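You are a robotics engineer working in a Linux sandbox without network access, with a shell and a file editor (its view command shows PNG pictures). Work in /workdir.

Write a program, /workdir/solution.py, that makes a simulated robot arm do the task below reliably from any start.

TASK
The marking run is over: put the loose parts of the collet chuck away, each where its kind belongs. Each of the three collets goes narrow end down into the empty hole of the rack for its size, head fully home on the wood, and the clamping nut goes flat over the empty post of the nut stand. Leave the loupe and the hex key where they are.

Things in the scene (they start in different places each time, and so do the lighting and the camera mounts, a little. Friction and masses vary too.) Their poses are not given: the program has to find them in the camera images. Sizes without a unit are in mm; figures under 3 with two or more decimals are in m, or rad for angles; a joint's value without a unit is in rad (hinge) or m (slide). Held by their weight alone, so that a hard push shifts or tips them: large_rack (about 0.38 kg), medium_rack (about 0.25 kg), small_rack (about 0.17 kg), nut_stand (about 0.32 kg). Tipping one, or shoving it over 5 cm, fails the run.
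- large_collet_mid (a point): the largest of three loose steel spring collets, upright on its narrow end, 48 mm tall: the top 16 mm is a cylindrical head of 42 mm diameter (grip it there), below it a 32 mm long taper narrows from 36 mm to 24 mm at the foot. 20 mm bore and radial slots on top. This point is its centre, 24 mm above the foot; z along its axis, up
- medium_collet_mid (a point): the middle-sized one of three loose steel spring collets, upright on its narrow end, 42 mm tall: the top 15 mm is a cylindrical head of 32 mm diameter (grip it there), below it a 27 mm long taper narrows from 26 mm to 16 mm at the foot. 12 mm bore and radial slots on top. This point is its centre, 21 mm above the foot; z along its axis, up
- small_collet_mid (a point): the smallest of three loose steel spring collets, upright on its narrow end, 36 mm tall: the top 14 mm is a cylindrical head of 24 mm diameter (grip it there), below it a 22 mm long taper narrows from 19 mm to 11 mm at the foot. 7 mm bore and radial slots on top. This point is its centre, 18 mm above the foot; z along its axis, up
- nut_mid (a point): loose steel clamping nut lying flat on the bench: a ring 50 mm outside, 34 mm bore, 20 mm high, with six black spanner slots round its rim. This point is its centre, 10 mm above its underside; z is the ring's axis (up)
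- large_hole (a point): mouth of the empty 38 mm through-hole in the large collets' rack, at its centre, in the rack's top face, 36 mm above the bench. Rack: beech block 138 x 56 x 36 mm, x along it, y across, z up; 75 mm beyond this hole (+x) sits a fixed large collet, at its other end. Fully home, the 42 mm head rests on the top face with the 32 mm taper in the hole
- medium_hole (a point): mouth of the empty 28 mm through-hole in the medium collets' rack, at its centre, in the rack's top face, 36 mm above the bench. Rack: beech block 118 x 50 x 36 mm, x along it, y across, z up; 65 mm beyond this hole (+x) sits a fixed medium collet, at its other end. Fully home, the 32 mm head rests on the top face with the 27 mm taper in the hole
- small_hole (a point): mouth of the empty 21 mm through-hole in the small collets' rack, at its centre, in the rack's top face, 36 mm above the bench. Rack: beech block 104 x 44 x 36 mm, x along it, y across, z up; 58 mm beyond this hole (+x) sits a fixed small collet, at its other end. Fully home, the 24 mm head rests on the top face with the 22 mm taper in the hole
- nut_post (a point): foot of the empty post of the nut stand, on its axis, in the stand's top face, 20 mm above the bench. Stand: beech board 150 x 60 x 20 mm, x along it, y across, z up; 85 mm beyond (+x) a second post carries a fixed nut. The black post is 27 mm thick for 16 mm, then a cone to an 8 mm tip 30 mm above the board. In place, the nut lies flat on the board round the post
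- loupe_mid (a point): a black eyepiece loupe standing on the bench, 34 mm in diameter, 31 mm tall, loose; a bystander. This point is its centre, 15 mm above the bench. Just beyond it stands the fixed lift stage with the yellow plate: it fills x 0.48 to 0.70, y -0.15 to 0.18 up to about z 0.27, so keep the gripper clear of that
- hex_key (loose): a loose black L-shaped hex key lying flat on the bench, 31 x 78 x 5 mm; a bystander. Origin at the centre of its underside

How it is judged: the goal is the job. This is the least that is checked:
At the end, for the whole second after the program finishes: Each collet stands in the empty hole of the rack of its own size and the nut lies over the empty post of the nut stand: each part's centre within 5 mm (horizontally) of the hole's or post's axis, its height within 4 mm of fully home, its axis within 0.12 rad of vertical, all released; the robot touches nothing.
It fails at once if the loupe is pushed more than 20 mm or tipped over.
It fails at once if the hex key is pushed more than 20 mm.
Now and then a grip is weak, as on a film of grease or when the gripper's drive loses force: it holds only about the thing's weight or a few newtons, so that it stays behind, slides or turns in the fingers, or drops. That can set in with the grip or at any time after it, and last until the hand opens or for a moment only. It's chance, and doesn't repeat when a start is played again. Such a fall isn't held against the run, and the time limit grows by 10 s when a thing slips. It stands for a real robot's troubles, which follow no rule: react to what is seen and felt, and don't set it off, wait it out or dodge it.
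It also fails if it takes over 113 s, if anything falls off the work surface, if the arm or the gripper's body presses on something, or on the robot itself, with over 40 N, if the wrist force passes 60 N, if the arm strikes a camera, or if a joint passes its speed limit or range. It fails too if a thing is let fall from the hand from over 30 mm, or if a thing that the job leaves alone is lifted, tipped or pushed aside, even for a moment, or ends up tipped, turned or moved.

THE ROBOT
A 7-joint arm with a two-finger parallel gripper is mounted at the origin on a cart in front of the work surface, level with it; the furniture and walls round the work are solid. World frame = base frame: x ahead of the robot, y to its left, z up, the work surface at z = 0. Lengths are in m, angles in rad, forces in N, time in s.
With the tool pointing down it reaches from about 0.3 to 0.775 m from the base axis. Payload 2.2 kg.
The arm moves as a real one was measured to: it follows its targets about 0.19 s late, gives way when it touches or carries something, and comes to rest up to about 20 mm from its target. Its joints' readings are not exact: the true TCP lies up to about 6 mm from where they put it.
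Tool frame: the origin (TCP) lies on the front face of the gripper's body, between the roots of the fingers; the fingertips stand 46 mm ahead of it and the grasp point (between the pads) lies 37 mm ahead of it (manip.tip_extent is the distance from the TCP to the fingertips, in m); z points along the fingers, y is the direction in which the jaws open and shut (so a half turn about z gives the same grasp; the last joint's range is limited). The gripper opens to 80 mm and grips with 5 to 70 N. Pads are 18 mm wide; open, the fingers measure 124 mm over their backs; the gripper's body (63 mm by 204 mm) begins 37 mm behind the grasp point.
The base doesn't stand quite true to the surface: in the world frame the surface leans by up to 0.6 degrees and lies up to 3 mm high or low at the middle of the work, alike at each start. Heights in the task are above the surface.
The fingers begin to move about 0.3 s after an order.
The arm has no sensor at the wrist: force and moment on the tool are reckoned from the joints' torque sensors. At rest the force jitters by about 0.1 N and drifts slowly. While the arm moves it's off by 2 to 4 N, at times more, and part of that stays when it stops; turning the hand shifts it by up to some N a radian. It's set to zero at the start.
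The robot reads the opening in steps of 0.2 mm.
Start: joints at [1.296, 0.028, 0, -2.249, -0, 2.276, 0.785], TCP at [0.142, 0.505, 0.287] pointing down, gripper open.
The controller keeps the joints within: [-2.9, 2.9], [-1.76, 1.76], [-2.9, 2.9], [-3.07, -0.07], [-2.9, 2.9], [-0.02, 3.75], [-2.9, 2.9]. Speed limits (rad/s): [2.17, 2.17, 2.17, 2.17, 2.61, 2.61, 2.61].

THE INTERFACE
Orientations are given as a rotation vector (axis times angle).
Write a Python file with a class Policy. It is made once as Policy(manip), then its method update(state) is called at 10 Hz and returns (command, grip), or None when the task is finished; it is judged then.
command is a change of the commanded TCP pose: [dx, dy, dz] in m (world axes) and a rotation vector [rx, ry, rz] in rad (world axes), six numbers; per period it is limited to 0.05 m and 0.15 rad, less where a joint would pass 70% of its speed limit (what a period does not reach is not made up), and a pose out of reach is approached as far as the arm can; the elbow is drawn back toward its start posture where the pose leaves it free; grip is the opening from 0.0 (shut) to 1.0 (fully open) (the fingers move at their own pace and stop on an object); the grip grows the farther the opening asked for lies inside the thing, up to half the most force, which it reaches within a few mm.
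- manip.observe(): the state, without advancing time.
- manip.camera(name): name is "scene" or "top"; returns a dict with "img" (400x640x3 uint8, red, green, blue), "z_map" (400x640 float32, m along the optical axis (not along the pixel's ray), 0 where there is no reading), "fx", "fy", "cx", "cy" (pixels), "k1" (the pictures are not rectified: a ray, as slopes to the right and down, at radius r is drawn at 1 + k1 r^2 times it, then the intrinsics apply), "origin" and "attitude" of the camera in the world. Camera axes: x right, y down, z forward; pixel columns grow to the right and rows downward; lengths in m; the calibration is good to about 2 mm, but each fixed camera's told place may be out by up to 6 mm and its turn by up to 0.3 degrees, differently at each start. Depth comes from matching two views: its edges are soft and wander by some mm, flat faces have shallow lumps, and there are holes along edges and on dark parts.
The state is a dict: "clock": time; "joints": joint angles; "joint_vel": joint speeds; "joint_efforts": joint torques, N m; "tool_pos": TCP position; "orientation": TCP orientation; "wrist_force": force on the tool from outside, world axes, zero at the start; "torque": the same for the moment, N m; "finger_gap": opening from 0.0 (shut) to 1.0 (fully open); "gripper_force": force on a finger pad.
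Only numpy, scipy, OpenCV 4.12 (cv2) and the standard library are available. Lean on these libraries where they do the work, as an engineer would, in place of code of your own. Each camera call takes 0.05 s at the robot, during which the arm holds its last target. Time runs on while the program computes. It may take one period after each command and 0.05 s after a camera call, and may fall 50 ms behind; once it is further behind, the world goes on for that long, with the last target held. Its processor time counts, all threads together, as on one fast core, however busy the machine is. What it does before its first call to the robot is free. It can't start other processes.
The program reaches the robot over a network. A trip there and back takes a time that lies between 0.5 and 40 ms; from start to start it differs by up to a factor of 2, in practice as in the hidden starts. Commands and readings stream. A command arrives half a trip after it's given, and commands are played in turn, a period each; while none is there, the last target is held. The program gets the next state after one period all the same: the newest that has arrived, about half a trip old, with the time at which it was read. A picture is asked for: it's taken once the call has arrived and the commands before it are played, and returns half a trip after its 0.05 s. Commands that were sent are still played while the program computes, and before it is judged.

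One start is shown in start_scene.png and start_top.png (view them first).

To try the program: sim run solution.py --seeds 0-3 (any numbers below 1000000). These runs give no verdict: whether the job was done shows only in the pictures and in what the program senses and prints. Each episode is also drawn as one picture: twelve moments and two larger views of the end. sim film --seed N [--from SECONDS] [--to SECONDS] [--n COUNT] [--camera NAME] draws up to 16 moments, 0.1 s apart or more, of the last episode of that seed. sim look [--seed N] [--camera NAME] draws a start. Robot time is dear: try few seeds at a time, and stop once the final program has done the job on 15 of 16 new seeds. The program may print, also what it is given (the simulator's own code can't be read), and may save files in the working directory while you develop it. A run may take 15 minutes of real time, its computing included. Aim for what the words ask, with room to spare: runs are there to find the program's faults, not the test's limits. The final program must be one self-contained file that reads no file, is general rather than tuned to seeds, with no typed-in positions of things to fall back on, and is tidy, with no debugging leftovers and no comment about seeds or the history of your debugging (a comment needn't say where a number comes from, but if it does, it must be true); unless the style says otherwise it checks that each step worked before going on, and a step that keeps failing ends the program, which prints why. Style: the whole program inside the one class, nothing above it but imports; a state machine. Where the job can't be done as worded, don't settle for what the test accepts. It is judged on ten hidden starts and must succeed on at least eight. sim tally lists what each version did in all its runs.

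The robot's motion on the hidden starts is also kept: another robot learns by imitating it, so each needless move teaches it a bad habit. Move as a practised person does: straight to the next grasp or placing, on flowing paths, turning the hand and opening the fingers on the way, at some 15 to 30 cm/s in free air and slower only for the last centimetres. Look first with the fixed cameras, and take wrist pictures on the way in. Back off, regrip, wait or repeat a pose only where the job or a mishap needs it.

View /workdir/start_scene.png

View /workdir/start_top.png

```bash
cd /workdir; ls -la; sim --help; sim run --help; sim look --help; sim film --help; nproc; python3 -c "import numpy,scipy,cv2;print(numpy.__version__,scipy.__version__,cv2.__version__)"; python3 -c "import matplotlib"
```

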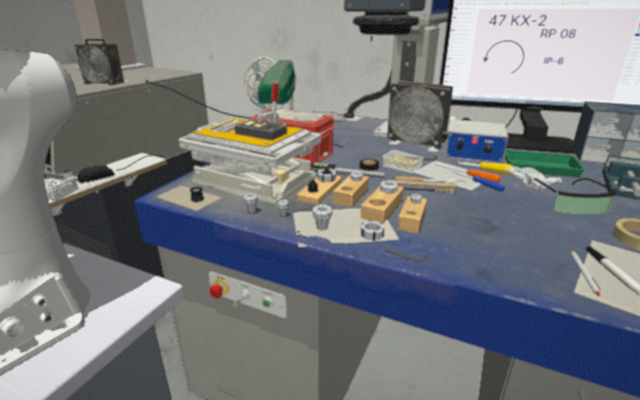

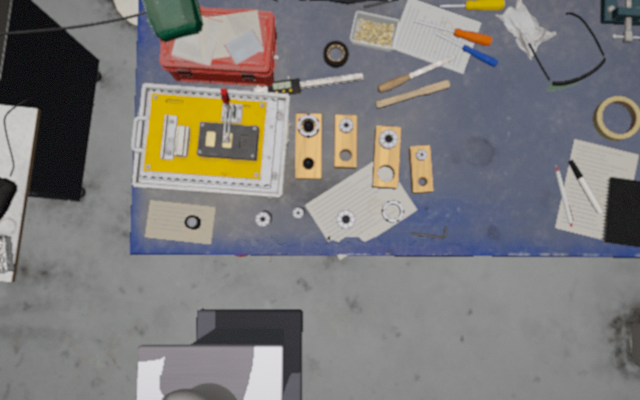

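```text
total 756
drwxr-xr-x  3 agent agent   4096 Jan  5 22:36 .
drwxr-xr-x 23 root  root    4096 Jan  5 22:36 ..
drwxr-xr-x  2 agent agent   4096 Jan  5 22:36 pics
-rw-r--r--  1 agent agent 411413 Jan  1  1970 start_scene.png
-rw-r--r--  1 agent agent 344088 Jan  1  1970 start_top.png
usage: sim [-h] {run,look,film,tally} ...

positional arguments:
  {run,look,film,tally}

options:
  -h, --help            show this help message and exit
usage: sim run [-h] [--seeds SEEDS] [--film] program

positional arguments:
  program

options:
  -h, --help     show this help message and exit
  --seeds SEEDS
  --film
usage: sim look [-h] [--seed SEED] [--camera CAMERA]

options:
  -h, --help       show this help message and exit
  --seed SEED
  --camera CAMERA
usage: sim film [-h] [--seed SEED] [--from START] [--to STOP] [--n N]
                [--camera CAMERA]

options:
  -h, --help       show this help message and exit
  --seed SEED
  --from START
  --to STOP
  --n N
  --camera CAMERA
4
2.3.5 1.16.1 4.12.0
Traceback (most recent call last):
  File "<string>", line 1, in <module>
    import matplotlib
ModuleNotFoundError: No module named 'matplotlib'
```

```bash
cd /workdir; mkdir -p data; cat > cap.py <<'E'
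import numpy as np, pickle, time
class Policy:
    def __init__(s, m):
        s.m=m
    def update(s, st):
        d={'st':st,'top':[s.m.camera('top') for _ in range(6)],'scene':[s.m.camera('scene') for _ in range(6)]}
        print(st, [a for a in dir(s.m) if not a.startswith('_')], s.m.tip_extent)
        for n in('top','scene'): print({k:v for k,v in d[n][0].items() if k not in('img','z_map')})
        f='data/cap_%d.pkl'%int(abs(d['top'][0]['origin'][0])*1e6)
        print(f)
        pickle.dump(d,open(f,'wb'))
        return None
E
time sim run cap.py --seeds 0-5; ls data pics; sim tally
```

```text
seed 0: ran (2.31 s)
  peaks (forces smoothed over 0.04 s; joint_speed as a share of its limit): {'wrist_N': 0.06, 'joint_speed': 0.0}
  printed:
    {'clock': 0.0, 'joints': array([ 1.29589451e+00,  3.12615101e-02,  1.10657297e-04, -2.24854398e+00,
            1.54160898e-08,  2.27637619e+00,  7.85410626e-01]), 'joint_vel': array([-7.91106468e-04, -6.73777837e-04, -8.30575401e-04, -3.41532829e-04,
            1.63358595e-04,  1.34969876e-03, -5.10489733e-05]), 'joint_efforts': array([-2.34895786e-01, -2.97831370e+01, -1.65663232e-01,  2.11665572e+01,
            4.72233053e-01,  2.38159013e+00,  2.74666842e-02]), 'tool_pos': array([0.1424337 , 0.50522221, 0.28556879]), 'orientation': array([ 2.5031261 ,  1.89498328, -0.00429523]), 'wrist_force': array([0., 0., 0.]), 'torque': array([-0.00174803, -0.00113069, -0.00262931]), 'gripper_force': 0.0, 'finger_gap': 1.000472049689441} ['PlanningError', 'camera', 'observe', 'tip_extent'] 0.0462
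    {'fx': 598.7265641772215, 'fy': 598.7265641772215, 'cx': 322.87896371626374, 'cy': 197.38970716672273, 'k1': 0.034822176990351394, 'origin': array([ 0.35976104, -0.21651465,  1.36247813]), 'attitude': array([-2.16619693,  2.16075579, -0.11644363])}
    {'fx': 392.4761669396563, 'fy': 392.4761669396563, 'cx': 313.9550678004569, 'cy': 193.2571186476212, 'k1': -0.004685183464466205, 'origin': array([-0.25549978, -0.6078744 ,  0.42000002]), 'attitude': array([-1.72610488,  1.12174655, -0.68158134])}
    data/cap_359761.pkl
seed 1: ran (2.29 s)
  peaks (forces smoothed over 0.04 s; joint_speed as a share of its limit): {'wrist_N': 0.06, 'joint_speed': 0.0}
  printed:
    {'clock': 0.0, 'joints': array([ 1.29590113e+00,  3.12675762e-02,  1.01426364e-04, -2.24855056e+00,
            1.88523254e-06,  2.27639370e+00,  7.85397543e-01]), 'joint_vel': array([-0.00068048, -0.00039281,  0.00061282,  0.00031296,  0.00025833,
            0.00077544,  0.0001657 ]), 'joint_efforts': array([-2.31508503e-01, -2.97579324e+01, -1.53546463e-01,  2.11965605e+01,
            4.94684990e-01,  2.39127046e+00,  2.70720480e-02]), 'tool_pos': array([0.142435  , 0.50522223, 0.28556429]), 'orientation': array([ 2.5031204 ,  1.8949972 , -0.00429026]), 'wrist_force': array([0., 0., 0.]), 'torque': array([ 0.00259463, -0.0059364 ,  0.00175634]), 'gripper_force': 0.0, 'finger_gap': 1.000472049689441} ['PlanningError', 'camera', 'observe', 'tip_extent'] 0.0462
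    {'fx': 598.7265641772215, 'fy': 598.7265641772215, 'cx': 322.87896371626374, 'cy': 197.38970716672273, 'k1': 0.034822176990351394, 'origin': array([ 0.35950879, -0.22718559,  1.35794928]), 'attitude': array([-2.15732231,  2.19914662, -0.09479331])}
    {'fx': 392.4761669396563, 'fy': 392.4761669396563, 'cx': 313.9550678004569, 'cy': 193.2571186476212, 'k1': -0.004685183464466205, 'origin': array([-0.23931188, -0.58950116,  0.42264709]), 'attitude': array([-1.74328052,  1.09758911, -0.69926513])}
    data/cap_359508.pkl
seed 2: ran (2.38 s)
  peaks (forces smoothed over 0.04 s; joint_speed as a share of its limit): {'wrist_N': 0.06, 'joint_speed': 0.0}
  printed:
    {'clock': 0.0, 'joints': array([ 1.29591004e+00,  3.12678028e-02,  1.05683505e-04, -2.24854459e+00,
           -5.31619732e-06,  2.27639901e+00,  7.85401954e-01]), 'joint_vel': array([ 4.37050430e-04, -9.09612700e-05,  2.49368486e-04, -8.93079372e-04,
            1.64931815e-04,  3.89411595e-04, -6.81630454e-05]), 'joint_efforts': array([-2.35350486e-01, -2.97810673e+01, -1.91216728e-01,  2.11662823e+01,
            4.79138122e-01,  2.38330073e+00,  2.03926043e-04]), 'tool_pos': array([0.14242969, 0.50522691, 0.28556722]), 'orientation': array([ 2.5031096 ,  1.89501547, -0.00427134]), 'wrist_force': array([0., 0., 0.]), 'torque': array([ 0.00065345,  0.00340909, -0.00185672]), 'gripper_force': 0.0, 'finger_gap': 1.000472049689441} ['PlanningError', 'camera', 'observe', 'tip_extent'] 0.0462
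    {'fx': 598.7265641772215, 'fy': 598.7265641772215, 'cx': 322.87896371626374, 'cy': 197.38970716672273, 'k1': 0.034822176990351394, 'origin': array([ 0.34596334, -0.23483622,  1.38687134]), 'attitude': array([-2.12990357,  2.1945538 , -0.1058828 ])}
    {'fx': 392.4761669396563, 'fy': 392.4761669396563, 'cx': 313.9550678004569, 'cy': 193.2571186476212, 'k1': -0.004685183464466205, 'origin': array([-0.26011034, -0.60821191,  0.42862011]), 'attitude': array([-1.75433065,  1.10139128, -0.70195391])}
    data/cap_345963.pkl
seed 3: ran (2.38 s)
  peaks (forces smoothed over 0.04 s; joint_speed as a share of its limit): {'wrist_N': 0.06, 'joint_speed': 0.0}
  printed:
    {'clock': 0.0, 'joints': array([ 1.29590362e+00,  3.12666118e-02,  9.90723806e-05, -2.24854535e+00,
            1.07938486e-05,  2.27639021e+00,  7.85404042e-01]), 'joint_vel': array([ 4.21433315e-05,  5.83522844e-05, -3.53316034e-04, -7.16931412e-04,
           -2.01600261e-04, -2.59149184e-04, -1.66822594e-04]), 'joint_efforts': array([ -0.20976125, -29.7703041 ,  -0.17805768,  21.14326411,
             0.47848285,   2.39793011,   0.03233236]), 'tool_pos': array([0.14243465, 0.5052237 , 0.28556675]), 'orientation': array([ 2.50313746,  1.89498619, -0.00429323]), 'wrist_force': array([0., 0., 0.]), 'torque': array([-0.00172684, -0.00240062, -0.00367097]), 'gripper_force': 0.0, 'finger_gap': 1.000472049689441} ['PlanningError', 'camera', 'observe', 'tip_extent'] 0.0462
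    {'fx': 598.7265641772215, 'fy': 598.7265641772215, 'cx': 322.87896371626374, 'cy': 197.38970716672273, 'k1': 0.034822176990351394, 'origin': array([ 0.36118121, -0.23523995,  1.38169014]), 'attitude': array([-2.15612341,  2.18407687, -0.09284795])}
    {'fx': 392.4761669396563, 'fy': 392.4761669396563, 'cx': 313.9550678004569, 'cy': 193.2571186476212, 'k1': -0.004685183464466205, 'origin': array([-0.25053044, -0.59655437,  0.43287455]), 'attitude': array([-1.77214167,  1.0542601 , -0.70723239])}
    data/cap_361181.pkl
seed 4: ran (2.38 s)
  peaks (forces smoothed over 0.04 s; joint_speed as a share of its limit): {'wrist_N': 0.06, 'joint_speed': 0.0}
  printed:
    {'clock': 0.0, 'joints': array([ 1.29590269e+00,  3.12678549e-02,  1.03814382e-04, -2.24854004e+00,
            3.26597540e-06,  2.27638976e+00,  7.85389678e-01]), 'joint_vel': array([-2.53298250e-04, -6.96413529e-04, -5.51339794e-04, -1.63106511e-04,
            8.85585758e-05,  4.96258482e-05, -1.68784158e-04]), 'joint_efforts': array([-2.26305378e-01, -2.98014655e+01, -1.87268263e-01,  2.11709045e+01,
            4.67016964e-01,  2.41648207e+00, -5.90188475e-03]), 'tool_pos': array([0.14243374, 0.5052258 , 0.28556835]), 'orientation': array([ 2.50311382,  1.89501371, -0.00428344]), 'wrist_force': array([0., 0., 0.]), 'torque': array([ 0.00681852, -0.00489734,  0.00732231]), 'gripper_force': 0.0, 'finger_gap': 1.000472049689441} ['PlanningError', 'camera', 'observe', 'tip_extent'] 0.0462
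    {'fx': 598.7265641772215, 'fy': 598.7265641772215, 'cx': 322.87896371626374, 'cy': 197.38970716672273, 'k1': 0.034822176990351394, 'origin': array([ 0.36167729, -0.22896397,  1.35452545]), 'attitude': array([-2.12917326,  2.20003657, -0.12441454])}
    {'fx': 392.4761669396563, 'fy': 392.4761669396563, 'cx': 313.9550678004569, 'cy': 193.2571186476212, 'k1': -0.004685183464466205, 'origin': array([-0.24396978, -0.58579477,  0.44434828]), 'attitude': array([-1.77119332,  1.12108621, -0.69982696])}
    data/cap_361677.pkl
seed 5: ran (2.37 s)
  peaks (forces smoothed over 0.04 s; joint_speed as a share of its limit): {'wrist_N': 0.06, 'joint_speed': 0.0}
  printed:
    {'clock': 0.0, 'joints': array([ 1.29590412e+00,  3.12608364e-02,  1.02093272e-04, -2.24855544e+00,
            4.52338017e-06,  2.27638144e+00,  7.85387673e-01]), 'joint_vel': array([-4.05634953e-04, -1.03107932e-03,  2.60434896e-05, -3.53326499e-04,
            1.31876074e-04, -7.53006707e-04, -6.07420168e-04]), 'joint_efforts': array([ -0.2157926 , -29.8075873 ,  -0.16416785,  21.13166259,
             0.46246873,   2.37704121,   0.0377523 ]), 'tool_pos': array([0.14243199, 0.50521937, 0.28556465]), 'orientation': array([ 2.50310549,  1.89500916, -0.00430519]), 'wrist_force': array([0., 0., 0.]), 'torque': array([-0.00057624,  0.00154242,  0.00247252]), 'gripper_force': 0.0, 'finger_gap': 1.000472049689441} ['PlanningError', 'camera', 'observe', 'tip_extent'] 0.0462
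    {'fx': 598.7265641772215, 'fy': 598.7265641772215, 'cx': 322.87896371626374, 'cy': 197.38970716672273, 'k1': 0.034822176990351394, 'origin': array([ 0.33628659, -0.22891072,  1.38469525]), 'attitude': array([-2.13826255,  2.1813433 , -0.12595384])}
    {'fx': 392.4761669396563, 'fy': 392.4761669396563, 'cx': 313.9550678004569, 'cy': 193.2571186476212, 'k1': -0.004685183464466205, 'origin': array([-0.24858878, -0.58022031,  0.42134401]), 'attitude': array([-1.70881536,  1.10144592, -0.71404363])}
    data/cap_336286.pkl
6 run
data:
cap_336286.pkl
cap_345963.pkl
cap_359508.pkl
cap_359761.pkl
cap_361181.pkl
cap_361677.pkl

pics:
version 1, cap.py: 6 runs, on seeds 0-5; peak wrist force 0 N, highest fall 0 mm, largest shift of a thing to be left alone 0 mm
The program as it stands hasn't run.

real	0m25.941s
user	0m0.028s
sys	0m0.007s
```

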